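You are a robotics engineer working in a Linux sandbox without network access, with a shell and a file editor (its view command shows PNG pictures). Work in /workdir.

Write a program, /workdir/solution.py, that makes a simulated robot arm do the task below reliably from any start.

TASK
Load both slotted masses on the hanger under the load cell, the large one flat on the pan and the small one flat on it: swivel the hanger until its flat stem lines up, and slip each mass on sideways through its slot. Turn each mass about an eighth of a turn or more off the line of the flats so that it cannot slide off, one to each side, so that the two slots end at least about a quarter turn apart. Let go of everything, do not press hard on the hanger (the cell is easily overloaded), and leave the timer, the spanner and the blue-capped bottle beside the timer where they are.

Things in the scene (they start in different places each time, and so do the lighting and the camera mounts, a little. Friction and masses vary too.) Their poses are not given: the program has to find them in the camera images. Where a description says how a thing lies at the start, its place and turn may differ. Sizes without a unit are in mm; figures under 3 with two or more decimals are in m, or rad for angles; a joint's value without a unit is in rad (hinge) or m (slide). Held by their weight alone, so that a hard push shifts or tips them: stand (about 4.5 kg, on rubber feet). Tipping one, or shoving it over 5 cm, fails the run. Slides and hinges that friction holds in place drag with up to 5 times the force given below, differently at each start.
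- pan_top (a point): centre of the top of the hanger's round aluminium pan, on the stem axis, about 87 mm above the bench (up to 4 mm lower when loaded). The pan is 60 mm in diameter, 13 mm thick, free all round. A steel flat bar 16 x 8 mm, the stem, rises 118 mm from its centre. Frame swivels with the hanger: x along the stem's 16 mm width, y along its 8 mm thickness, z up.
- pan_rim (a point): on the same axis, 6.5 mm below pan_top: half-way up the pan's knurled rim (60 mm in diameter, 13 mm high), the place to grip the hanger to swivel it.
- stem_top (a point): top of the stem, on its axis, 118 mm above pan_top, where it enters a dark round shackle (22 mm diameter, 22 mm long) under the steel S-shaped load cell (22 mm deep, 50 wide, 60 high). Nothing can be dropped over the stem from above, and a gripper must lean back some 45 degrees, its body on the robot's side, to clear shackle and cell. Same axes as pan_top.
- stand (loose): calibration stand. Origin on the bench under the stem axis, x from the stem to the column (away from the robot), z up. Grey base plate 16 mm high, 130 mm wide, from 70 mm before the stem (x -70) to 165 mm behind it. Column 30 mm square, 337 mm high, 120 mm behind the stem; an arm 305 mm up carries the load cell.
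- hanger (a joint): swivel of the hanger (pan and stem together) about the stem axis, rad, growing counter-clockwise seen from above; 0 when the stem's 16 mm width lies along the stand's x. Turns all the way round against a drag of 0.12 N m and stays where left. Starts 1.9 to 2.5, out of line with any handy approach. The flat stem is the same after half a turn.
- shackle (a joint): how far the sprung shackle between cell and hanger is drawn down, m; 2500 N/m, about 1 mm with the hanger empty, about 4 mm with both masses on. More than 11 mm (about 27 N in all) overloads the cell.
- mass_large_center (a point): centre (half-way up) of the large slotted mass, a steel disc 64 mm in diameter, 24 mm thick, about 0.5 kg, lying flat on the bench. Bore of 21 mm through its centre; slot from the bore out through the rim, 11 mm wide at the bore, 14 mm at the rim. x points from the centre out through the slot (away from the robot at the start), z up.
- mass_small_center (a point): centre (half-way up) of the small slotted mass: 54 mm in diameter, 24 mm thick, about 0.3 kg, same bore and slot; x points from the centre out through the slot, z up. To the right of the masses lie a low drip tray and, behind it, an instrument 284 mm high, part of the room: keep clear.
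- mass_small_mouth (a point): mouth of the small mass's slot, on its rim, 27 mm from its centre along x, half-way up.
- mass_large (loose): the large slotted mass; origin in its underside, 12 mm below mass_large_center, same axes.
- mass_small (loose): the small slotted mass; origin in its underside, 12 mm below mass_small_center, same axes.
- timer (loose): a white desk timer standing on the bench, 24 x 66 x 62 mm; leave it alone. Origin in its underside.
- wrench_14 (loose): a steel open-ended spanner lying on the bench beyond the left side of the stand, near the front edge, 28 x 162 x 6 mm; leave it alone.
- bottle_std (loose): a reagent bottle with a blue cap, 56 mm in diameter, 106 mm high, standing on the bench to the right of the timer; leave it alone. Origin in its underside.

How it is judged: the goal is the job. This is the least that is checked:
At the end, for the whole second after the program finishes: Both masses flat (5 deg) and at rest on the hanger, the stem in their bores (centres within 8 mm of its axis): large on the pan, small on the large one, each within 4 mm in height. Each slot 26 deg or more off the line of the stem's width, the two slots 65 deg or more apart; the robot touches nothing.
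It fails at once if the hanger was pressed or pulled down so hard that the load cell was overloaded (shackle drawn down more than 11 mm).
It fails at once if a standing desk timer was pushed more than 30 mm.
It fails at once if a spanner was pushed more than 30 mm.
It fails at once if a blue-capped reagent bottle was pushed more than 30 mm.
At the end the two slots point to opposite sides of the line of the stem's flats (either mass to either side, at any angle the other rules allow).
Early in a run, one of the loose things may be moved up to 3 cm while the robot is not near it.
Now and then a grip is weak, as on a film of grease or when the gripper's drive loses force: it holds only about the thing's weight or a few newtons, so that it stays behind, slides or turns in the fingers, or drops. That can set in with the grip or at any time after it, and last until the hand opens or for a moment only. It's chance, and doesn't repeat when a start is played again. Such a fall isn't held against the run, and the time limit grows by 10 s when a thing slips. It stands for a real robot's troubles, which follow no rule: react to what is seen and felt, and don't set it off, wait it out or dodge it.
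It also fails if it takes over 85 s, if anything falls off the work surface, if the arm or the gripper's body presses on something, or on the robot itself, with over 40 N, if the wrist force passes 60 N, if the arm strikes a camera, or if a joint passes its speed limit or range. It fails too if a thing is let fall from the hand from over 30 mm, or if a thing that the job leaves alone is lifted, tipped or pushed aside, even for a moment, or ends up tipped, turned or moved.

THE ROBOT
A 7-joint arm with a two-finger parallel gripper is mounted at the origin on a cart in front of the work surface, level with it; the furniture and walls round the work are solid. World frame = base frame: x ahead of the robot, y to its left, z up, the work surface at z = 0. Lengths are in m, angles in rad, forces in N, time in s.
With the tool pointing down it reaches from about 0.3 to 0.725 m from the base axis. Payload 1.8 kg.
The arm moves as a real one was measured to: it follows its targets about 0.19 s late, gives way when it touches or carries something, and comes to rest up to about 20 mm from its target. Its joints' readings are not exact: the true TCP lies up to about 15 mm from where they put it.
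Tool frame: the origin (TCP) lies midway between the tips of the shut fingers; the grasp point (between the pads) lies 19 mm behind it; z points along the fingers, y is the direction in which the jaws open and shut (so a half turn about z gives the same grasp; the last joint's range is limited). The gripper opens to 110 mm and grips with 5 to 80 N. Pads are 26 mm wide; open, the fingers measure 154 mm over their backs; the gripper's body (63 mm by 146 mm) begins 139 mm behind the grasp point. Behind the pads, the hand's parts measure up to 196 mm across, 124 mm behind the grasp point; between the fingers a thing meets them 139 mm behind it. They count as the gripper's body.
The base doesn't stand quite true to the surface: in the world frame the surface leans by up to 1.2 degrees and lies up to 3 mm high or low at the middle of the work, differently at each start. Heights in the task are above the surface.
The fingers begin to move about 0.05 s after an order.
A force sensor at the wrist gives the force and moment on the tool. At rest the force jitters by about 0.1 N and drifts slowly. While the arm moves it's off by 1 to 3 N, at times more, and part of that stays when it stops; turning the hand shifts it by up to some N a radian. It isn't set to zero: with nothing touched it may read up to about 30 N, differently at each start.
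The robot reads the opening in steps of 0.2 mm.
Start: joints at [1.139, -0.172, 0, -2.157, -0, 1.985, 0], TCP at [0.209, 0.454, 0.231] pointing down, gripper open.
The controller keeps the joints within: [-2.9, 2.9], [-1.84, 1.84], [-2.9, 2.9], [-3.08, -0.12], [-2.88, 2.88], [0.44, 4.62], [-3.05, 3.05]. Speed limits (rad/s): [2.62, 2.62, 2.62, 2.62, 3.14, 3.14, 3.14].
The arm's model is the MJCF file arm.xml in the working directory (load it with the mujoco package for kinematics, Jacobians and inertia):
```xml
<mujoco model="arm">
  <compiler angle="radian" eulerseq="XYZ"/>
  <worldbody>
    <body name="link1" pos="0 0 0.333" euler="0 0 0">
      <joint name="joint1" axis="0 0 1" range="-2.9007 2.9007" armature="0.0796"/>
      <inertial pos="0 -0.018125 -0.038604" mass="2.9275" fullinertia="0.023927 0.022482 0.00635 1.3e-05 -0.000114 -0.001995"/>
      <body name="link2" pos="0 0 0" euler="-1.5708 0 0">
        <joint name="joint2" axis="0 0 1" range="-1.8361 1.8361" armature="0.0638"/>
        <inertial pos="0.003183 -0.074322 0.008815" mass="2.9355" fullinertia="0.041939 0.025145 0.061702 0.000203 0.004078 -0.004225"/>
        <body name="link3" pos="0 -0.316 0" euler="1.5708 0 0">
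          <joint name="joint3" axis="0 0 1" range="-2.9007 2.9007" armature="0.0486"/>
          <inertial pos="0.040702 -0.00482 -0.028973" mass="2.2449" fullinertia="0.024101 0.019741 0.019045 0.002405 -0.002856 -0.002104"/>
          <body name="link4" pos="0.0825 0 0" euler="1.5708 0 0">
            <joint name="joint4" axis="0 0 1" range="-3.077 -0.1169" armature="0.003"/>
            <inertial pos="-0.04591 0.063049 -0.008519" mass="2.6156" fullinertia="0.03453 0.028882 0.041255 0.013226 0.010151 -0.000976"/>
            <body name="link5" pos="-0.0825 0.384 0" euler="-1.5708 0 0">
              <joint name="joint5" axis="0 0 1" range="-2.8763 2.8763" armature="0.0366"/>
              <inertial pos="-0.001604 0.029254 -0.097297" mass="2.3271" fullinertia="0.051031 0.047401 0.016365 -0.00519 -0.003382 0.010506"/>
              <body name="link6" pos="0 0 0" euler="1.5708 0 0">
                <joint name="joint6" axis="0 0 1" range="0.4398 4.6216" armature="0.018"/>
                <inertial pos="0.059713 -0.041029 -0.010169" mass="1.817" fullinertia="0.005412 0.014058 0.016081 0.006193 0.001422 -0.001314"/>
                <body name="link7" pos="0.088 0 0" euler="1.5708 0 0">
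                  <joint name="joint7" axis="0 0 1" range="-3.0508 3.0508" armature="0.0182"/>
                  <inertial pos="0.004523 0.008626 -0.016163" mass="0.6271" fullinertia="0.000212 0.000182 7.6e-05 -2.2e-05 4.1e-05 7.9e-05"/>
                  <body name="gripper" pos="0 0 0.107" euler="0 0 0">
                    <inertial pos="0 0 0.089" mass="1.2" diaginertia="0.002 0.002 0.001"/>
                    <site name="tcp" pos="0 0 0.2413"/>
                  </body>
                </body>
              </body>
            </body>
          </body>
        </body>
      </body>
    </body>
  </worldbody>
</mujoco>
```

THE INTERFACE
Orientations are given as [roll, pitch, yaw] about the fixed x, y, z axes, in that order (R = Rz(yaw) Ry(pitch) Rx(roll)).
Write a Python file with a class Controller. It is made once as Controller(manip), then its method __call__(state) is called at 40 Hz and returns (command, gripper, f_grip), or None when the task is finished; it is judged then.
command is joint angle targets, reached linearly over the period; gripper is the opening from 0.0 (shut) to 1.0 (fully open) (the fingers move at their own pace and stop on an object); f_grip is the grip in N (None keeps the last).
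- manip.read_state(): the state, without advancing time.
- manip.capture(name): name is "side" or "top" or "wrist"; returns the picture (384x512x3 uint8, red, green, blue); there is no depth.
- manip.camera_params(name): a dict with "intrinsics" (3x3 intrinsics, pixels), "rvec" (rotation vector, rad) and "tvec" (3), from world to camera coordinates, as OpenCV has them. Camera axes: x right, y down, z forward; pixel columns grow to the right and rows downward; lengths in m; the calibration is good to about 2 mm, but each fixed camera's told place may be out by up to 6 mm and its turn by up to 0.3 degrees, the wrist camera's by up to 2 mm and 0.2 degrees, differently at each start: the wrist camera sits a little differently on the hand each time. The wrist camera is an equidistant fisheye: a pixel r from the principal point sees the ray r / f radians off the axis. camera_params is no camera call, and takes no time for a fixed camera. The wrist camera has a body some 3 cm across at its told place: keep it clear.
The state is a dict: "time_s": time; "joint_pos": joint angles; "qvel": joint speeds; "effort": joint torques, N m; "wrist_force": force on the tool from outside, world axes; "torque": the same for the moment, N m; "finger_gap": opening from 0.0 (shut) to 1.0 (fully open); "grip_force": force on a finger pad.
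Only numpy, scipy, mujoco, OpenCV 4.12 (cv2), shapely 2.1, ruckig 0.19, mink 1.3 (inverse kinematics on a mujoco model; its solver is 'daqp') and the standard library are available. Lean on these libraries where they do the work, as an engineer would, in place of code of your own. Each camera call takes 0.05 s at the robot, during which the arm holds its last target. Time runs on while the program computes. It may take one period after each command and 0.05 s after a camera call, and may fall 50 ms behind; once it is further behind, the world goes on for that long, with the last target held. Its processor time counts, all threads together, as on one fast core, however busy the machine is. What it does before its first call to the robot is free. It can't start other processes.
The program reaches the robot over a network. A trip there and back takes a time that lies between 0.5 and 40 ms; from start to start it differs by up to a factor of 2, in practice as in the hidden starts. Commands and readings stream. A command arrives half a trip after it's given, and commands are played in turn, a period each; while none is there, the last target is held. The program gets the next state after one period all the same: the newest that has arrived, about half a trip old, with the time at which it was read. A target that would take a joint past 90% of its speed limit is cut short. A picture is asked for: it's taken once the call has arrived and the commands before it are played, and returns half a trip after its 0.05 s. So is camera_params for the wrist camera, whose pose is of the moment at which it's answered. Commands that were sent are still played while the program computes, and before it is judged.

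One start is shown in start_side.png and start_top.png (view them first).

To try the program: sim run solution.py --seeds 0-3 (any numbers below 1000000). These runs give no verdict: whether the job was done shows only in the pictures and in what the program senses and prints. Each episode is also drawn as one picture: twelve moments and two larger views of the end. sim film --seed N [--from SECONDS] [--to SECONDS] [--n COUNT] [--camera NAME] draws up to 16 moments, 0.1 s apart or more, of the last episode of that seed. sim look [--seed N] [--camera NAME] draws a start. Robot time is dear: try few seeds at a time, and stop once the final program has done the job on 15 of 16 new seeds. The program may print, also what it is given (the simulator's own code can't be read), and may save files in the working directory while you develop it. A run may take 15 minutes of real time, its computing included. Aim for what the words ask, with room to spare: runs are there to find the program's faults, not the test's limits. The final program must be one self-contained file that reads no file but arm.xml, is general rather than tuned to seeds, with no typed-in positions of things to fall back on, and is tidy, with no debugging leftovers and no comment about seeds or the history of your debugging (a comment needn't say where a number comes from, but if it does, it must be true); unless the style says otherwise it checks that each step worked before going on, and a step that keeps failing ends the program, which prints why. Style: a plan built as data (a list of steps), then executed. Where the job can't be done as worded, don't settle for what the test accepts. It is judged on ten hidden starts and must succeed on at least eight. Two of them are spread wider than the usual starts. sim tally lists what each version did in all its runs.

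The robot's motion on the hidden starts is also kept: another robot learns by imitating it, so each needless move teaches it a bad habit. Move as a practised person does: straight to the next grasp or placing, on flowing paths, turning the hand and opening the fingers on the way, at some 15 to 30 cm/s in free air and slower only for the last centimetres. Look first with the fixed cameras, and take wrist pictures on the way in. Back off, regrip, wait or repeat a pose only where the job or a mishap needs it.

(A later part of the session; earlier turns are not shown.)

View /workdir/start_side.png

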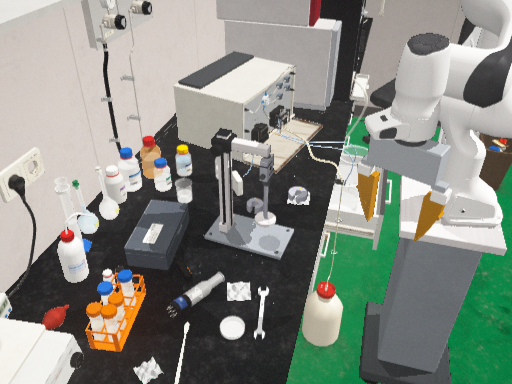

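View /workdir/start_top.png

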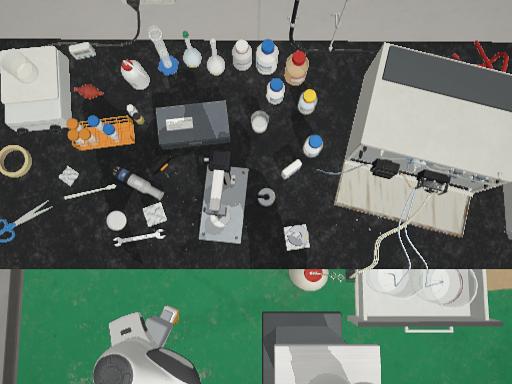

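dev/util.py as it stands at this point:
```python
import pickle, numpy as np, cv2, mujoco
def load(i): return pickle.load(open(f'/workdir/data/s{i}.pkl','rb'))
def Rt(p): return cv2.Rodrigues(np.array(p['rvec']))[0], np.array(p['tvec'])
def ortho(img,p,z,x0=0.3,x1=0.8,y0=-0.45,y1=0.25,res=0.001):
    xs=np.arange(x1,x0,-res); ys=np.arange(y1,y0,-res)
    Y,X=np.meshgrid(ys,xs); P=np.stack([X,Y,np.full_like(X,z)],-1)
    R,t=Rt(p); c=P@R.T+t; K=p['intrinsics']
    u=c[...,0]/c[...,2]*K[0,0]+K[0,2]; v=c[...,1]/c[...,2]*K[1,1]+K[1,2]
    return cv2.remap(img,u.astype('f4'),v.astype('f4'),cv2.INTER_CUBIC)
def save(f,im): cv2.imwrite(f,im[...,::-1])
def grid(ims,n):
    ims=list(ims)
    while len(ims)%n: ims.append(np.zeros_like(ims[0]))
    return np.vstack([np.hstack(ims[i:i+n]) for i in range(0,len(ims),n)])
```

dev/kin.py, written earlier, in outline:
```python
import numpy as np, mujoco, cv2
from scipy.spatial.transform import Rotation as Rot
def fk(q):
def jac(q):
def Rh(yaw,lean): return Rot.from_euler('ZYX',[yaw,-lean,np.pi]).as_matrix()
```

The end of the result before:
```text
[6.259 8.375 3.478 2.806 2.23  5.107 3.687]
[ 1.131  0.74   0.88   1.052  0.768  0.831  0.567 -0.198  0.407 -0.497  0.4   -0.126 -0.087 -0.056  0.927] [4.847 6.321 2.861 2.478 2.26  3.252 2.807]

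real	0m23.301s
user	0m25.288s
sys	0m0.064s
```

```bash
cd /workdir/dev; python - <<'E'
from util import *
log,pics=pickle.load(open('../data/e1.pkl','rb'))
z=lambda im,u,v:cv2.resize(im[v-65:v+65,u-65:u+65],None,fx=5,fy=5,interpolation=cv2.INTER_CUBIC)
save('/tmp/z0.png',grid([z(pics[3][0],243,180),z(pics[4][0],243,175),z(pics[5][0],243,160),z(pics[8][0],235,200),z(pics[9][0],250,200),cv2.resize(pics[10][0][:,64:448],(650,650))],3))
E
```

View /tmp/z0.png

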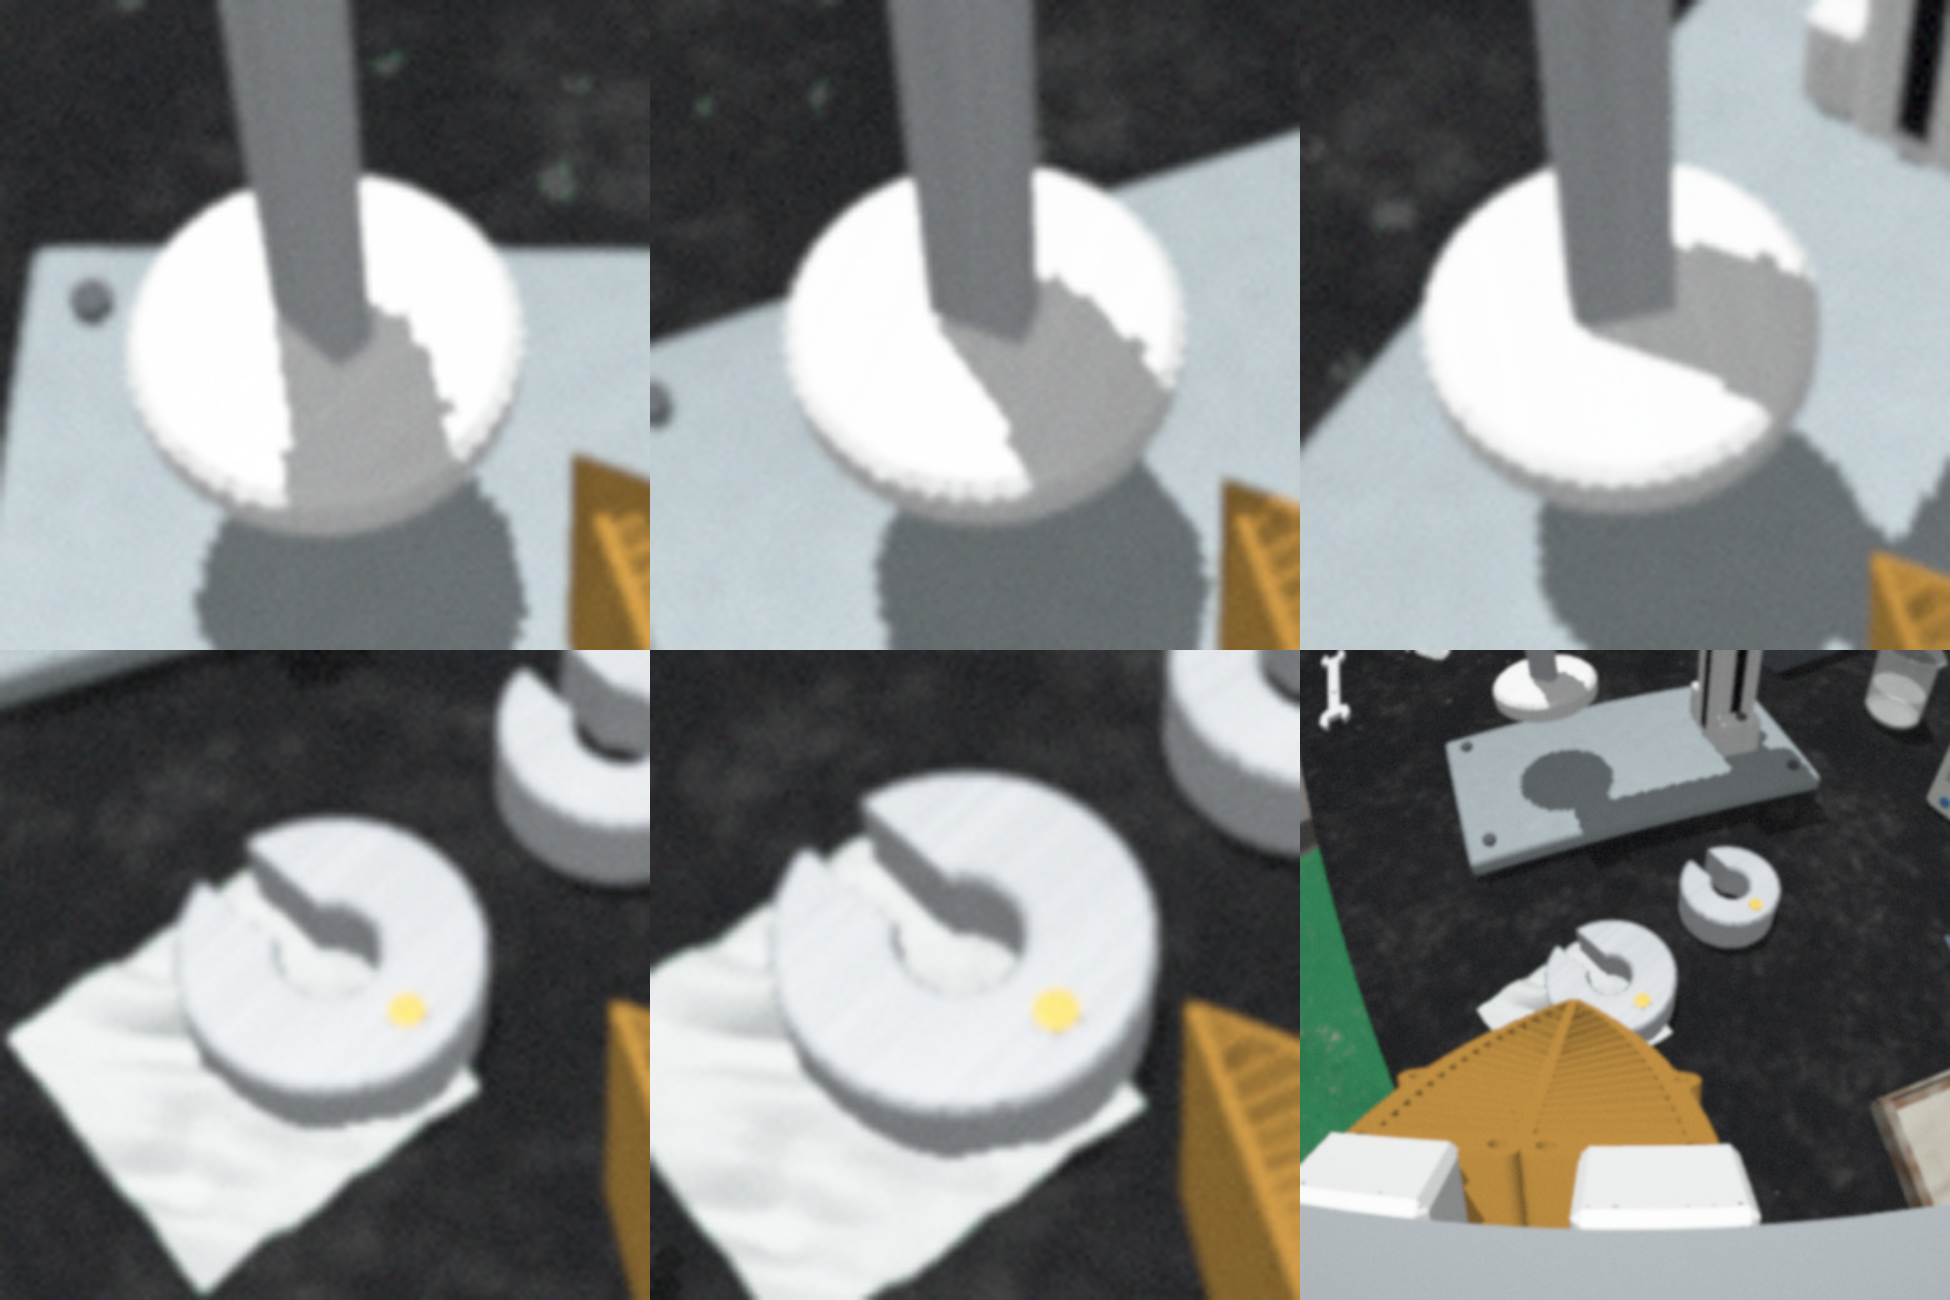

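```bash
cd /workdir/dev; cat > p0_head.py <<'E'
"""Load two slotted masses on the hanger under a load cell.

The job is the list PLAN at the end of the file; Controller executes it step by step.
The top camera gives the layout. The wrist camera gives the poses that are acted on, in the
frame of the joint readings, so that the readings' errors cancel near the hand.
A hand pose is (x, y, z, yaw, lean): the TCP, the heading of the fingers, and their angle
from the vertical. The jaws always close horizontally. Units are m, rad, N and s.
"""
from collections import deque, namedtuple
from dataclasses import dataclass

import cv2
import mink
import mujoco
import numpy as np
import shapely
from scipy.spatial.transform import Rotation

cv2.setNumThreads(1)

DEG = np.pi / 180
PERIOD = 0.025
UP = np.array([0.0, 0.0, 1.0])

# Dimensions of the things and of the gripper
PLATE_FRONT, PLATE_BACK, PLATE_HALF_WIDTH, PLATE_TOP = -0.070, 0.165, 0.065, 0.016
COLUMN_X, COLUMN_HALF, COLUMN_TOP = 0.120, 0.015, 0.337
PAN_RADIUS, PAN_TOP, PAN_THICKNESS = 0.030, 0.087, 0.013
STEM_HALF, STEM_LENGTH = np.array([0.008, 0.004]), 0.118
SHACKLE_STIFFNESS = 2500.0
MASS_HEIGHT, BORE_RADIUS, SLOT_HALF_INNER, SLOT_HALF_OUTER = 0.024, 0.0105, 0.0055, 0.007
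RADIUS = {"large": 0.032, "small": 0.027}
WEIGHT = {"large": 4.9, "small": 2.9}
BOTTLE_RADIUS, BOTTLE_TOP, TIMER_TOP, INSTRUMENT_TOP = 0.028, 0.106, 0.062, 0.284
MAX_OPENING = 0.110


class StepFailed(Exception):
    """A step did not have its effect; the message says why."""


# ---------------------------------------------------------------- geometry

def wrap(angle, period=2 * np.pi):
    return (angle + period / 2) % period - period / 2


def heading(yaw):
    return np.stack([np.cos(yaw), np.sin(yaw), np.zeros_like(yaw, dtype=float)], -1)


def turn(yaw):
    c, s = np.cos(yaw), np.sin(yaw)
    return np.array([[c, -s, 0.0], [s, c, 0.0], [0.0, 0.0, 1.0]])


def hand_rotation(yaw, lean):
    c, s = np.cos(lean), np.sin(lean)
    return turn(yaw) @ np.array([[c, 0.0, s], [0.0, -1.0, 0.0], [s, 0.0, -c]])


def rotation_of(pose):
    """A thing's pose is (x, y, z, yaw, tilt about x, tilt about y[, stem yaw])."""
    return Rotation.from_rotvec([pose[4], pose[5], 0.0]).as_matrix() @ turn(pose[3])


def pose_of(position, rotation):
    normal = rotation[:, 2]
    tilt = np.cross(UP, normal)
    tilt *= np.arccos(np.clip(normal[2], -1, 1)) / max(np.linalg.norm(tilt), 1e-9)
    level = Rotation.from_rotvec(-tilt).as_matrix() @ rotation
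    return np.r_[position, np.arctan2(level[1, 0], level[0, 0]), tilt[:2]]


@dataclass
class Solid:
    """An upright box with rounded corners (a cylinder if it has no flat sides)."""
    centre: np.ndarray
    half: tuple
    yaw: float = 0.0
    radius: float = 0.0

    def distance(self, points):
        d = np.abs((points - self.centre) @ turn(self.yaw)) - self.half
        flat = np.hypot(np.maximum(d[..., 0], 0), np.maximum(d[..., 1], 0)) - self.radius
        return np.hypot(np.maximum(flat, 0), np.maximum(d[..., 2], 0))


def cylinder(base, radius, height):
    return Solid(base[:3] + UP * height / 2, (0, 0, height / 2), radius=radius)


def stand_solids(pose):
    def box(x, z0, z1, half_x, half_y):
        centre = pose[:3] + heading(pose[3]) * x + UP * (z0 + z1) / 2
        return Solid(centre, (half_x, half_y, (z1 - z0) / 2), pose[3])

    pan_top = pose[:3] + UP * PAN_TOP
    return {
        "plate": box((PLATE_FRONT + PLATE_BACK) / 2, 0, PLATE_TOP,
                     (PLATE_BACK - PLATE_FRONT) / 2, PLATE_HALF_WIDTH),
        "column": box(COLUMN_X, 0, COLUMN_TOP, COLUMN_HALF, COLUMN_HALF),
        "foot": box(COLUMN_X, 0, 0.04, COLUMN_HALF, 0.04),
        "head": box(0.065, 0.28, COLUMN_TOP, 0.08, 0.028),
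        "cell": box(0, PAN_TOP + STEM_LENGTH, 0.29, 0.011, 0.025),
        "pan": cylinder(pan_top - UP * PAN_THICKNESS, PAN_RADIUS, PAN_THICKNESS),
        "stem": Solid(pan_top + UP * STEM_LENGTH / 2, (*STEM_HALF, STEM_LENGTH / 2), pose[6]),
    }


def mass_solid(name, pose):
    return cylinder(pose, RADIUS[name], MASS_HEIGHT)


E
cat > p1_vision.py <<'E'
# ---------------------------------------------------------------- pictures and edge models

# Points on a thing's edges, in its frame, with their tangents. Polarity is +1 where the thing
# (left of the tangent, seen from above) is the brighter side, -1 the darker, 0 if unknown.
Edges = namedtuple("Edges", "points tangents polarity part")


def line(start, end, part, polarity=0, spacing=0.002):
    start, end = np.asarray(start, float), np.asarray(end, float)
    length = np.linalg.norm(end - start)
    n = max(2, round(length / spacing))
    share = (np.arange(n)[:, None] + 1) / (n + 1)
    return Edges(start + share * (end - start), np.tile((end - start) / length, (n, 1)),
                 np.full(n, polarity), np.full(n, part))


def arc(radius, z, start, end, part, polarity=0, spacing=0.003):
    n = max(2, round(abs(end - start) * radius / spacing))
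    angles = np.linspace(start, end, n + 2)[1:-1]
    return Edges(radius * heading(angles) + UP * z,
                 np.sign(end - start) * heading(angles + np.pi / 2),
                 np.full(n, polarity), np.full(n, part))


def joined(pieces):
    return Edges(*(np.concatenate(field) for field in zip(*pieces)))


def selected(edges, mask):
    return Edges(*(field[mask] for field in edges))


def mass_edges(name):
    """The outline of a mass's top face."""
    radius, z = RADIUS[name], MASS_HEIGHT
    mouth = np.arcsin(SLOT_HALF_OUTER / radius)
    throat = np.arcsin(SLOT_HALF_INNER / BORE_RADIUS)
    outer, inner = radius * heading(mouth) + UP * z, BORE_RADIUS * heading(throat) + UP * z
    mirror = np.array([1, -1, 1])
    return joined([arc(radius, z, mouth, 2 * np.pi - mouth, "rim"),
                   arc(BORE_RADIUS, z, 2 * np.pi - throat, throat, "bore", spacing=0.002),
                   line(inner, outer, "slot", spacing=0.0012),
                   line(outer * mirror, inner * mirror, "slot", spacing=0.0012)])


def stand_edges(pose, eye, sag):
    """The edges of plate, pan and stem that show from the point `eye`."""
    eye = rotation_of(pose).T @ (eye - pose[:3])
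    near = np.arctan2(eye[1], eye[0])
    top = PAN_TOP - sag
    plate = [(PLATE_FRONT, -PLATE_HALF_WIDTH, PLATE_TOP), (PLATE_BACK, -PLATE_HALF_WIDTH, PLATE_TOP),
             (PLATE_BACK, PLATE_HALF_WIDTH, PLATE_TOP), (PLATE_FRONT, PLATE_HALF_WIDTH, PLATE_TOP)]
    pieces = [line(plate[i - 1], plate[i], "plate", 1, 0.007) for i in range(4)]
    pieces += [arc(PAN_RADIUS, top, near + 1.2, near + 2 * np.pi - 1.2, "pan"),
               arc(PAN_RADIUS, top - PAN_THICKNESS, near - 1.0, near + 1.0, "pan")]
    signs = np.array([(1, 1), (-1, 1), (-1, -1), (1, -1)])
    corners = np.c_[signs * STEM_HALF, np.full(4, top)] @ turn(pose[6] - pose[3]).T
    facing = [np.cross(eye - corners[i], corners[i] - corners[i - 1])[2] > 0 for i in range(4)]
    for i in range(4):
        if facing[i]:
            pieces.append(line(corners[i - 1], corners[i], "stem foot", -1, 0.0015))
        if facing[i] != facing[(i + 1) % 4]:
            pieces.append(line(corners[i], corners[i] + UP * 0.105, "stem", 0, 0.004))
    return joined(pieces)


def sample(image, uv):
    """Bilinear look-up at an array of pixel positions."""
    flat = uv.reshape(-1, uv.shape[-2], 2).astype(np.float32)
    return cv2.remap(image, flat, None, cv2.INTER_LINEAR).reshape(uv.shape[:-1] + image.shape[2:])


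class View:
    """A picture and the camera that took it. `hand` is (TCP, rotation, opening) for the wrist."""

    def __init__(self, image, intrinsics, eye, rotation, hand=None):
        self.image, self.eye, self.rotation, self.hand = image, eye, rotation, hand
        self.focal, self.centre = intrinsics[0, 0], intrinsics[:2, 2]
        self.grey = cv2.GaussianBlur(image.astype(np.float32) @ np.float32([1, 1, 1]) / 3, (0, 0), 0.6)
        smooth = cv2.GaussianBlur(self.grey, (0, 0), 1.0 if hand else 0.3)
        self.gradient = np.dstack(np.gradient(smooth)[::-1])

    def project(self, points):
        p = (points - self.eye) @ self.rotation
        if self.hand is None:
            scale = 1 / p[..., 2]
        else:
            off_axis = np.hypot(p[..., 0], p[..., 1]) + 1e-9
            scale = np.arctan2(off_axis, p[..., 2]) / off_axis
        return self.centre + self.focal * p[..., :2] * scale[..., None]

    def normals(self, points, tangents):
        """Unit normals in the picture, pointing into the thing."""
        t = self.project(points + 1e-4 * tangents) - self.project(points)
        return np.stack([t[..., 1], -t[..., 0]], -1) / np.linalg.norm(t, axis=-1, keepdims=True)

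    def sees(self, points, solids=()):
        """Which points are in the picture and hidden neither by the solids nor by the hand."""
        uv = self.project(points)
        seen = np.all((uv > 8) & (uv < np.array(self.grey.shape[::-1]) - 8), axis=1)
        rays = self.eye - points
        rays /= np.linalg.norm(rays, axis=1, keepdims=True)
        along = points[:, None] + rays[:, None] * np.arange(0.004, 0.24, 0.005)[:, None]
        for solid in solids:
            seen &= solid.distance(along).min(1) > 0.0025
        if self.hand:
            tcp, rotation, opening = self.hand
            x, y, z = np.moveaxis((along - tcp) @ rotation, -1, 0)
            out = np.abs(y) - opening / 2
            finger = (z < 0.003) & (np.abs(x) < 0.016) & (out > -0.002) & (out < 0.008 - 0.25 * z)
            body = (z < -0.12) & (np.abs(x) < 0.027) & (np.abs(y) < 0.1)
            seen &= ~(finger | body).any(1)
        return seen

    def scores(self, points, normals, polarity):
        """How well each set of edge points (last axis but one) lies on edges, from 0 to 1."""
        gradient = sample(self.gradient, self.project(points))
        across = (gradient * normals).sum(-1)
        across = np.where(polarity == 0, np.abs(across), np.maximum(across * polarity, 0))
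        return (across ** 2 / ((gradient ** 2).sum(-1) + 5.0 ** 2)).mean(-1)

    def edge_offsets(self, uv, normals, polarity, reach):
        """Distance along each normal to the best edge within reach (pixels), and its strength."""
        steps = np.arange(-reach - 1, reach + 1.1, 0.5)
        profile = sample(self.grey, uv[:, None] + normals[:, None] * steps[:, None])
        slope, steps = profile[:, 2:] - profile[:, :-2], steps[1:-1]
        slope = np.where(polarity[:, None] == 0, np.abs(slope), slope * polarity[:, None])
        left, mid, right, steps = slope[:, :-2], slope[:, 1:-1], slope[:, 2:], steps[1:-1]
        merit = np.where((mid >= left) & (mid > right) & (mid > 3), np.sqrt(np.abs(mid)), 0)
        merit = merit * np.exp(-(steps / reach) ** 2)
        at = np.arange(len(uv)), merit.argmax(1)
        bend = np.minimum(left[at] - 2 * mid[at] + right[at], -1e-6)
        found = merit[at] > 0
        offsets = steps[at[1]] + 0.25 * (left[at] - right[at]) / bend
        return np.where(found, offsets, 0), np.where(found, mid[at], 0)


def placed(edges, pose):
    rotation = rotation_of(pose)
    return pose[:3] + edges.points @ rotation.T, edges.tangents @ rotation.T


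def best_shift(view, edges, pose, span, step, lifts=(0.0,)):
    """The pose, shifted on a grid, at which the edges match best."""
    points, tangents = placed(edges, pose)
    grid = np.arange(-span, span + step / 2, step)
    shifts = np.stack(np.meshgrid(grid, grid, lifts), -1).reshape(-1, 3)
    scores = view.scores(points + shifts[:, None], view.normals(points, tangents), edges.polarity)
    return np.r_[pose[:3] + shifts[scores.argmax()], pose[3:]]


def best_pose(view, model, poses):
    """Which of the poses matches best, and its score."""
    scores = []
    for pose in poses:
        edges = model(pose)
        points, tangents = placed(edges, pose)
        scores.append(view.scores(points, view.normals(points, tangents), edges.polarity))
    return poses[np.argmax(scores)].copy(), max(scores)


Fit = namedtuple("Fit", "pose sigma support")


def fit_edges(view, model, pose, prior, prior_sigma, reaches=(5, 4, 3, 2, 2)):
    """Robust Gauss-Newton fit of the visible edges `model(pose)` to the picture.

    The support is, for each part, the share of its points that lie on an edge.
    """
    pose, prior_weight = pose.copy(), 1 / np.asarray(prior_sigma) ** 2
    edges = model(pose)
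    if len(edges.points) < 12:
        return Fit(pose, np.asarray(prior_sigma), {})
    swivels = np.char.startswith(edges.part, "stem")[:, None]
    twist = pose[6] - pose[3] if len(pose) > 6 else 0.0
    for reach in reaches:
        points, tangents = placed(edges, pose)
        if len(pose) > 6:
            on_hanger = placed(edges, np.r_[pose[:3], pose[6] - twist, pose[4:6]])
            points, tangents = np.where(swivels, on_hanger, (points, tangents))
        uv, normals = view.project(points), view.normals(points, tangents)
        offsets, strength = view.edge_offsets(uv, normals, edges.polarity, reach)
        slope = np.stack([((view.project(points + 1e-5 * axis) - uv) * normals).sum(1) / 1e-5
                          for axis in np.eye(3)], 1)
        moment = np.cross(points - pose[:3], slope)
        spin = moment @ rotation_of(pose)[:, 2:]
        jacobian = np.c_[slope, spin * ~swivels, moment[:, :2], spin * swivels][:, :len(pose)]
        trust = strength ** 2 / (strength ** 2 + 8.0 ** 2)
        step = np.zeros(len(pose))
        for _ in range(3):
            residual = offsets - jacobian @ step
            weight = trust / (1 + (residual / (0.3 * reach)) ** 2) ** 2
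            information = jacobian.T @ (weight[:, None] * jacobian) + np.diag(prior_weight)
            step = np.linalg.solve(information,
                                   jacobian.T @ (weight * offsets) + prior_weight * (prior - pose))
        pose += step
    good = (strength > 0) & (np.abs(residual) < 1.0)
    support = {str(part): good[edges.part == part].mean() for part in np.unique(edges.part)}
    return Fit(pose, np.sqrt(np.diag(np.linalg.inv(information))), support)


def fit_stand(view, prior, prior_sigma, masses=(), sag=0.0, search=0.0, stem_range=0.0):
    """Stand and stem in a wrist picture; `masses` are solids that may hide them."""
    def visible(pose):
        edges = stand_edges(pose, view.eye, sag)
        points, solids = placed(edges, pose)[0], stand_solids(pose)
        seen = view.sees(points, masses)
        for part, covers in (("plate", ("column", "foot", "pan", "stem")), ("pan", ("stem",))):
            mine = edges.part == part
            seen[mine] &= view.sees(points[mine], [solids[name] for name in covers])
        return selected(edges, seen)

    def fixed_parts(pose):
        edges = visible(pose)
        return selected(edges, ~np.char.startswith(edges.part, "stem"))

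    def stem_parts(pose):
        edges = stand_edges(pose, view.eye, sag)
        return selected(edges, np.char.startswith(edges.part, "stem"))

    pose = prior.copy()
    if search:
        edges = fixed_parts(pose)
        if len(edges.points) > 12:
            edges = selected(edges, slice(None, None, 2))
            pose = best_shift(view, edges, pose, search, 0.003, (-0.01, 0.0, 0.01))
            pose = fit_edges(view, fixed_parts, pose, prior, prior_sigma, (9, 7, 5, 3)).pose
    if stem_range:
        pose = fit_edges(view, fixed_parts, pose, prior, prior_sigma, (5, 3, 2)).pose
        turns = np.arange(-stem_range, stem_range, 5 * DEG)
        pose = best_pose(view, stem_parts, [np.r_[pose[:6], pose[6] + t] for t in turns])[0]
    return fit_edges(view, visible, pose, prior, prior_sigma)


def best_slot(view, name, pose):
    edges = mass_edges(name)
    slot = selected(edges, edges.part == "slot")
    turns = np.arange(-np.pi, np.pi, 6 * DEG)
    return best_pose(view, lambda _: slot, [pose + t * np.eye(6)[3] for t in turns])[0]


def fit_mass(view, name, prior, prior_sigma, solids=(), search=0.0, any_slot=False):
    """A mass in a wrist picture; `solids` may hide parts of it."""
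    edges = mass_edges(name)

    def visible(pose):
        return selected(edges, view.sees(placed(edges, pose)[0], solids))

    def circles(pose):
        seen = visible(pose)
        return selected(seen, seen.part != "slot")

    pose = prior.copy()
    if search:
        pose = best_shift(view, edges, pose, search, 0.002)
    if any_slot:
        pose = fit_edges(view, circles, pose, prior, prior_sigma, (5, 3)).pose
        pose = best_slot(view, name, pose)
        prior = np.r_[prior[:3], pose[3], prior[4:]]
    return fit_edges(view, visible, pose, prior, prior_sigma)


# ---------------------------------------------------------------- the layout, from the top camera

class PlanView:
    """The top picture resampled on a horizontal plane, over the arm's side of the bench."""
    STEP = 0.0025
    XS, YS = np.arange(0.30, 1.0, STEP), np.arange(-0.45, 0.65, STEP)

    def __init__(self, view, z):
        self.points = np.dstack([*np.meshgrid(self.XS, self.YS, indexing="ij"),
                                 np.full((len(self.XS), len(self.YS)), z)])
        self.rgb = sample(view.image, view.project(self.points)).astype(np.float32)
        self.white = self.rgb.min(2)
        self.in_reach = np.hypot(self.points[..., 0], self.points[..., 1]) < 0.80

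    @classmethod
    def kernel_grid(cls, span):
        steps = np.arange(-round(span / cls.STEP), round(span / cls.STEP) + 1) * cls.STEP
        return np.meshgrid(steps, steps, indexing="ij")

    def blobs(self, mask, narrowest):
        """The connected parts of a mask that are wide enough, as (area, convex hull)."""
        size = round(narrowest / self.STEP) | 1
        disc = cv2.getStructuringElement(cv2.MORPH_ELLIPSE, (size, size))
        mask = cv2.morphologyEx(mask.astype(np.uint8), cv2.MORPH_OPEN, disc)
        contours = cv2.findContours(mask, cv2.RETR_EXTERNAL, cv2.CHAIN_APPROX_SIMPLE)[0]
        return [(cv2.contourArea(c) * self.STEP ** 2,
                 shapely.MultiPoint(self.points[c[:, 0, 1], c[:, 0, 0], :2]).convex_hull)
                for c in contours]


def find_stand(view):
    """The stand's pose, from its light plate on the dark bench; None if it does not show."""
    plan = PlanView(view, PLATE_TOP)
    bench = np.median(plan.white[plan.in_reach])
    light = np.clip((plan.white - bench) / 60, 0, 1)[::2, ::2]
    dx, dy = (g[::2, ::2] for g in plan.kernel_grid(0.15))
    best, pose = 0.4, None
    for yaw in np.arange(-36, 37, 3) * DEG:
        x, y = dx * np.cos(yaw) + dy * np.sin(yaw), dy * np.cos(yaw) - dx * np.sin(yaw)
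        outside = np.maximum(np.abs(x) - (PLATE_BACK - PLATE_FRONT) / 2, np.abs(y) - PLATE_HALF_WIDTH)
        band = -np.sign(outside) * (np.abs(outside) < 0.012)
        kernel = np.where(band > 0, band / (band > 0).sum(), band / (band < 0).sum())
        match = cv2.filter2D(light, -1, kernel.astype(np.float32)) * plan.in_reach[::2, ::2]
        if match.max() > best:
            best = match.max()
            middle = plan.points[::2, ::2][np.unravel_index(match.argmax(), match.shape)]
            origin = middle - heading(yaw) * (PLATE_FRONT + PLATE_BACK) / 2
            pose = np.r_[origin[:2], 0, yaw, 0, 0, yaw]
    if pose is None:
        return None

    def plate(at):
        edges = stand_edges(at, view.eye, 0.0)
        return selected(edges, edges.part == "plate")

    sigma = [0.01, 0.01, 1e-4, 0.05, 1e-4, 1e-4, 1.0]
    return fit_edges(view, plate, pose, pose, sigma, (3, 2, 2)).pose


def find_masses(view, names, z=0.0, ignore=()):
    """Poses of the named masses lying at height z, as {name: (score, pose)}."""
    plan = PlanView(view, z + MASS_HEIGHT)
    gx, gy = np.gradient(plan.rgb.mean(2))
    energy = gx ** 2 + gy ** 2 + 4.0 ** 2
    dx, dy = plan.kernel_grid(0.04)
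    r, direction = np.hypot(dx, dy), 2 * np.arctan2(dy, dx)

    def circle(radius):
        ring = np.exp(-((r - radius) / 0.002) ** 2)
        ring /= ring.sum()
        return (cv2.filter2D((gx ** 2 - gy ** 2) / energy, -1, ring * np.cos(direction))
                + cv2.filter2D(2 * gx * gy / energy, -1, ring * np.sin(direction)))

    # The yellow dot opposite the slot helps where the mass lies on something light.
    red, green, blue = np.moveaxis(view.image.astype(np.float32), 2, 0)
    yellow = np.minimum(red, green) - blue
    yellow = np.clip((yellow - cv2.blur(yellow, (7, 7))) / 40, 0, 1)
    bore, found = circle(BORE_RADIUS), []
    for name in RADIUS:
        edges, radius = mass_edges(name), RADIUS[name]
        match = (circle(radius) + 0.5 * bore) * plan.in_reach
        peaks = np.argwhere((match == cv2.dilate(match, np.ones((9, 9)))) & (match > 0.3))
        for peak in sorted(map(tuple, peaks), key=lambda p: -match[p])[:6]:
            pose = np.r_[plan.points[peak][:2], z, 0, 0, 0]
            if any(solid.distance(pose[:3] + UP * MASS_HEIGHT) < 0.02 for solid in ignore):
                continue
            turns = np.arange(-np.pi, np.pi, 5 * DEG)
            slot = selected(edges, edges.part == "slot")
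            spun = np.array([turn(t).T for t in turns])
            points = pose[:3] + slot.points @ spun
            dots = pose[:3] + UP * MASS_HEIGHT - heading(turns) * (radius + BORE_RADIUS) / 2
            dot = sample(yellow, view.project(dots))
            slots = view.scores(points, view.normals(points, slot.tangents @ spun), slot.polarity)
            best = np.argmax(slots + dot)
            pose[3] = turns[best]
            pose = fit_edges(view, lambda _: edges, pose, pose,
                             [0.003, 0.003, 1e-4, 0.05, 1e-4, 1e-4], (2, 1.5)).pose
            found.append((match[peak] + 0.5 * slots[best] + 0.5 * dot[best], name, pose))
    masses = {}
    for score, name, pose in sorted(found, key=lambda f: -f[0]):
        taken = any(np.linalg.norm(pose[:2] - other[:2]) < 0.04 for _, other in masses.values())
        if score > 0.95 and name not in masses and not taken:
            masses[name] = score, pose
    return {name: masses[name] for name in names if name in masses}


def solid_on(footprint, height, margin=0.0):
    a, b, c = np.array(shapely.oriented_envelope(footprint).exterior.coords[:3])
    half = np.linalg.norm(b - a) / 2, np.linalg.norm(c - b) / 2, height / 2
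    return Solid(np.r_[(a + c) / 2, height / 2], half, np.arctan2(*(b - a)[::-1]), margin)


def find_bystanders(view):
    """Solids for what must not be touched: blue-capped bottles, the timer and the instrument."""
    plan = PlanView(view, BOTTLE_TOP)
    red, green, blue = np.moveaxis(plan.rgb, 2, 0)
    caps = plan.blobs((blue > 1.6 * red + 15) & (blue > green), 0.018)
    solids = [cylinder(np.r_[hull.centroid.coords[0], 0], BOTTLE_RADIUS, BOTTLE_TOP)
              for _, hull in caps]

    plan = PlanView(view, TIMER_TOP)
    bench = np.median(plan.white[plan.in_reach])
    for area, hull in plan.blobs(plan.white > bench + 90, 0.015):
        solid = solid_on(hull, TIMER_TOP)
        short, long = sorted(solid.half[:2])
        if 0.008 < short < 0.021 and 0.026 < long < 0.042 and area > 0.85 * hull.area:
            solids.append(solid)

    # The instrument's top is the largest plain, light face over the bench.
    plan = PlanView(view, INSTRUMENT_TOP)
    plain = np.hypot(*np.gradient(plan.white)) < 4
    faces = plan.blobs(plain & (plan.white > bench + 70) & (plan.points[..., 0] > 0.45), 0.04)
    if faces:
        body = solid_on(max(faces, key=lambda face: face[0])[1], INSTRUMENT_TOP, 0.005)
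        front = max((heading(body.yaw + k * np.pi / 2) for k in range(4)),
                    key=lambda side: -side @ body.centre)
        side = np.abs(np.cross(UP, front) @ turn(body.yaw))
        fittings = Solid(body.centre + 0.06 * front - 0.04 * UP,
                         body.half - 0.04 * side - 0.04 * UP, body.yaw)
        solids += [body, fittings]
    return solids


E
cat > tv.py <<'E'
from util import *
exec(open('p0_head.py').read()+open('p1_vision.py').read())
import time
np.set_printoptions(precision=3,suppress=True,linewidth=200)
def mkview(im,p,st=None):
    R,t=Rt(p);hand=None
    if st is not None:
        from kin import fk
        hand=(*fk(st['joint_pos']),st['finger_gap']*.11)
    return View(im,p['intrinsics'],-R.T@t,R.T,hand)
def draw(im,v,pts,k,col=(255,0,0)):
    for u in v.project(pts): cv2.circle(im,tuple(((u+.5)*k-.5).round().astype(int).tolist()),1,col,-1)
def up(im,k): return cv2.resize(im,None,fx=k,fy=k,interpolation=cv2.INTER_CUBIC)
def outline(s,z):
    a=np.arange(0,6.3,.08);h=heading(a)
    c=[np.array([i*s.half[0],j*s.half[1],0]) for i,j in((1,1),(-1,1),(-1,-1),(1,-1))]
    P=np.concatenate([np.linspace(c[i-1],c[i],30) for i in range(4)]) if s.half[0] else h*s.radius
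    return P@turn(s.yaw).T+s.centre+UP*z*s.half[2]
if __name__=='__main__':
  ims=[]
  for i in range(24):
    t0=time.time();v=mkview(*load(i)['top']);S=find_stand(v);t1=time.time();m=find_masses(v,RADIUS,ignore=[stand_solids(S)['plate']]);t2=time.time();b=find_bystanders(v);t3=time.time()
    print(i,S[[0,1,3]],{k:np.r_[s,p[:2],p[3]/DEG] for k,(s,p) in m.items()},len(b),np.array([t1-t0,t2-t1,t3-t2]))
    im=up(v.image,2)
    for k,(s,p) in m.items(): draw(im,v,placed(mass_edges(k),p)[0][::2],2,(255,0,0) if k=='large' else (0,255,0))
    for s in b: draw(im,v,outline(s,1),2,(255,0,255))
    draw(im,v,outline(stand_solids(S)['plate'],1),2)
    ims.append(im[200:530,380:880])
  save('/tmp/z0.png',grid(ims,4))
E
python tv.py
```

View /tmp/z0.png

```text
0 [ 0.551  0.253 -0.198] {'large': array([   1.478,    0.78 ,   -0.012, -129.987]), 'small': array([  2.049,   0.585,   0.11 , 100.355])} 9 [0.08  0.068 0.063]
1 [0.494 0.375 0.177] {'large': array([ 1.723,  0.475,  0.125, 99.3  ]), 'small': array([ 2.15 ,  0.48 , -0.007, 60.075])} 9 [0.085 0.09  0.068]
2 [ 0.531  0.375 -0.165] {'large': array([ 2.132,  0.65 ,  0.166, 84.013]), 'small': array([ 1.846,  0.47 , -0.021, 89.318])} 8 [0.086 0.089 0.066]
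3 [0.529 0.36  0.038] {'large': array([  2.124,   0.428,   0.035, 109.814]), 'small': array([ 2.153,  0.637,  0.158, 74.883])} 10 [0.088 0.091 0.066]
4 [ 0.493  0.406 -0.091] {'large': array([ 2.174,  0.43 , -0.102, 59.065]), 'small': array([ 2.14 ,  0.606,  0.156, 79.829])} 8 [0.083 0.087 0.068]
5 [ 0.473  0.359 -0.17 ] {'large': array([  2.159,   0.488,  -0.06 , 104.913]), 'small': array([ 2.119,  0.589,  0.14 , 84.752])} 8 [0.086 0.089 0.074]
6 [ 0.55   0.27  -0.046] {'large': array([  2.195,   0.588,   0.143, 104.972]), 'small': array([ 2.142,  0.523,  0.008, 55.091])} 9 [0.085 0.092 0.065]
7 [ 0.559  0.385 -0.106] {'large': array([  1.861,   0.476,   0.148, 101.464]), 'small': array([ 2.092,  0.482, -0.096, 68.917])} 8 [0.084 0.091 0.065]
8 [0.474 0.319 0.107] {'large': array([ 2.128,  0.594,  0.15 , 69.258]), 'small': array([ 2.045,  0.531,  0.066, 55.156])} 8 [0.081 0.084 0.066]
9 [0.472 0.348 0.114] {'large': array([ 2.091,  0.442, -0.031, 70.3  ]), 'small': array([ 2.128,  0.646,  0.181, 65.395])} 8 [0.083 0.089 0.064]
10 [ 0.566  0.278 -0.143] {'large': array([ 2.129,  0.548,  0.059, 90.604]), 'small': array([ 2.137,  0.635,  0.065, 95.32 ])} 10 [0.075 0.089 0.064]
11 [ 0.471  0.354 -0.187] {'large': array([ 2.097,  0.415, -0.068, 99.992]), 'small': array([ 2.115,  0.69 ,  0.119, 89.276])} 12 [0.083 0.087 0.065]
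12 [ 0.549  0.359 -0.129] {'large': array([  2.004,   0.525,   0.084, 105.311]), 'small': array([ 2.122,  0.427, -0.085, 65.264])} 10 [0.08  0.085 0.067]
13 [ 0.47   0.411 -0.09 ] {'large': array([ 2.08 ,  0.485, -0.131, 89.987]), 'small': array([ 2.137,  0.6  ,  0.181, 60.11 ])} 9 [0.082 0.084 0.066]
14 [0.493 0.297 0.149] {'large': array([ 2.168,  0.559,  0.156, 85.56 ]), 'small': array([  2.149,   0.593,   0.046, 100.264])} 8 [0.067 0.072 0.05 ]
15 [ 0.481  0.317 -0.054] {'large': array([ 2.183,  0.682,  0.085, 94.941]), 'small': array([ 2.093,  0.506, -0.006, 55.16 ])} 10 [0.081 0.087 0.066]
16 [ 0.548  0.335 -0.058] {'large': array([ 2.178,  0.663,  0.1  , 75.32 ]), 'small': array([ 2.13 ,  0.578,  0.047, 74.806])} 9 [0.074 0.072 0.053]
17 [ 0.491  0.225 -0.178] {'large': array([ 2.133,  0.428, -0.013, 83.975]), 'small': array([ 2.142,  0.702,  0.073, 99.618])} 10 [0.083 0.087 0.064]
18 [ 0.484  0.381 -0.165] {'large': array([ 2.051,  0.667,  0.051, 91.483]), 'small': array([  2.165,   0.442,   0.025, 119.941])} 10 [0.083 0.083 0.063]
19 [0.463 0.398 0.013] {'large': array([  2.155,   0.638,   0.126, 104.11 ]), 'small': array([ 2.079,  0.489, -0.093, 59.951])} 9 [0.079 0.082 0.066]
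20 [ 0.498  0.351 -0.17 ] {'large': array([ 2.197,  0.526,  0.025, 74.853]), 'small': array([ 2.116,  0.494, -0.095, 54.97 ])} 11 [0.081 0.084 0.065]
21 [ 0.574  0.271 -0.166] {'large': array([ 2.141,  0.474, -0.087, 90.164]), 'small': array([  2.141,   0.629,   0.046, 115.177])} 9 [0.078 0.08  0.064]
22 [0.558 0.265 0.057] {'large': array([ 1.901,  0.503,  0.13 , 75.491]), 'small': array([ 2.117,  0.419,  0.006, 89.655])} 8 [0.08  0.082 0.062]
23 [ 0.53   0.377 -0.159] {'large': array([  2.148,   0.7  ,   0.102, 105.455]), 'small': array([ 2.141,  0.491, -0.095, 49.791])} 9 [0.079 0.085 0.068]
```

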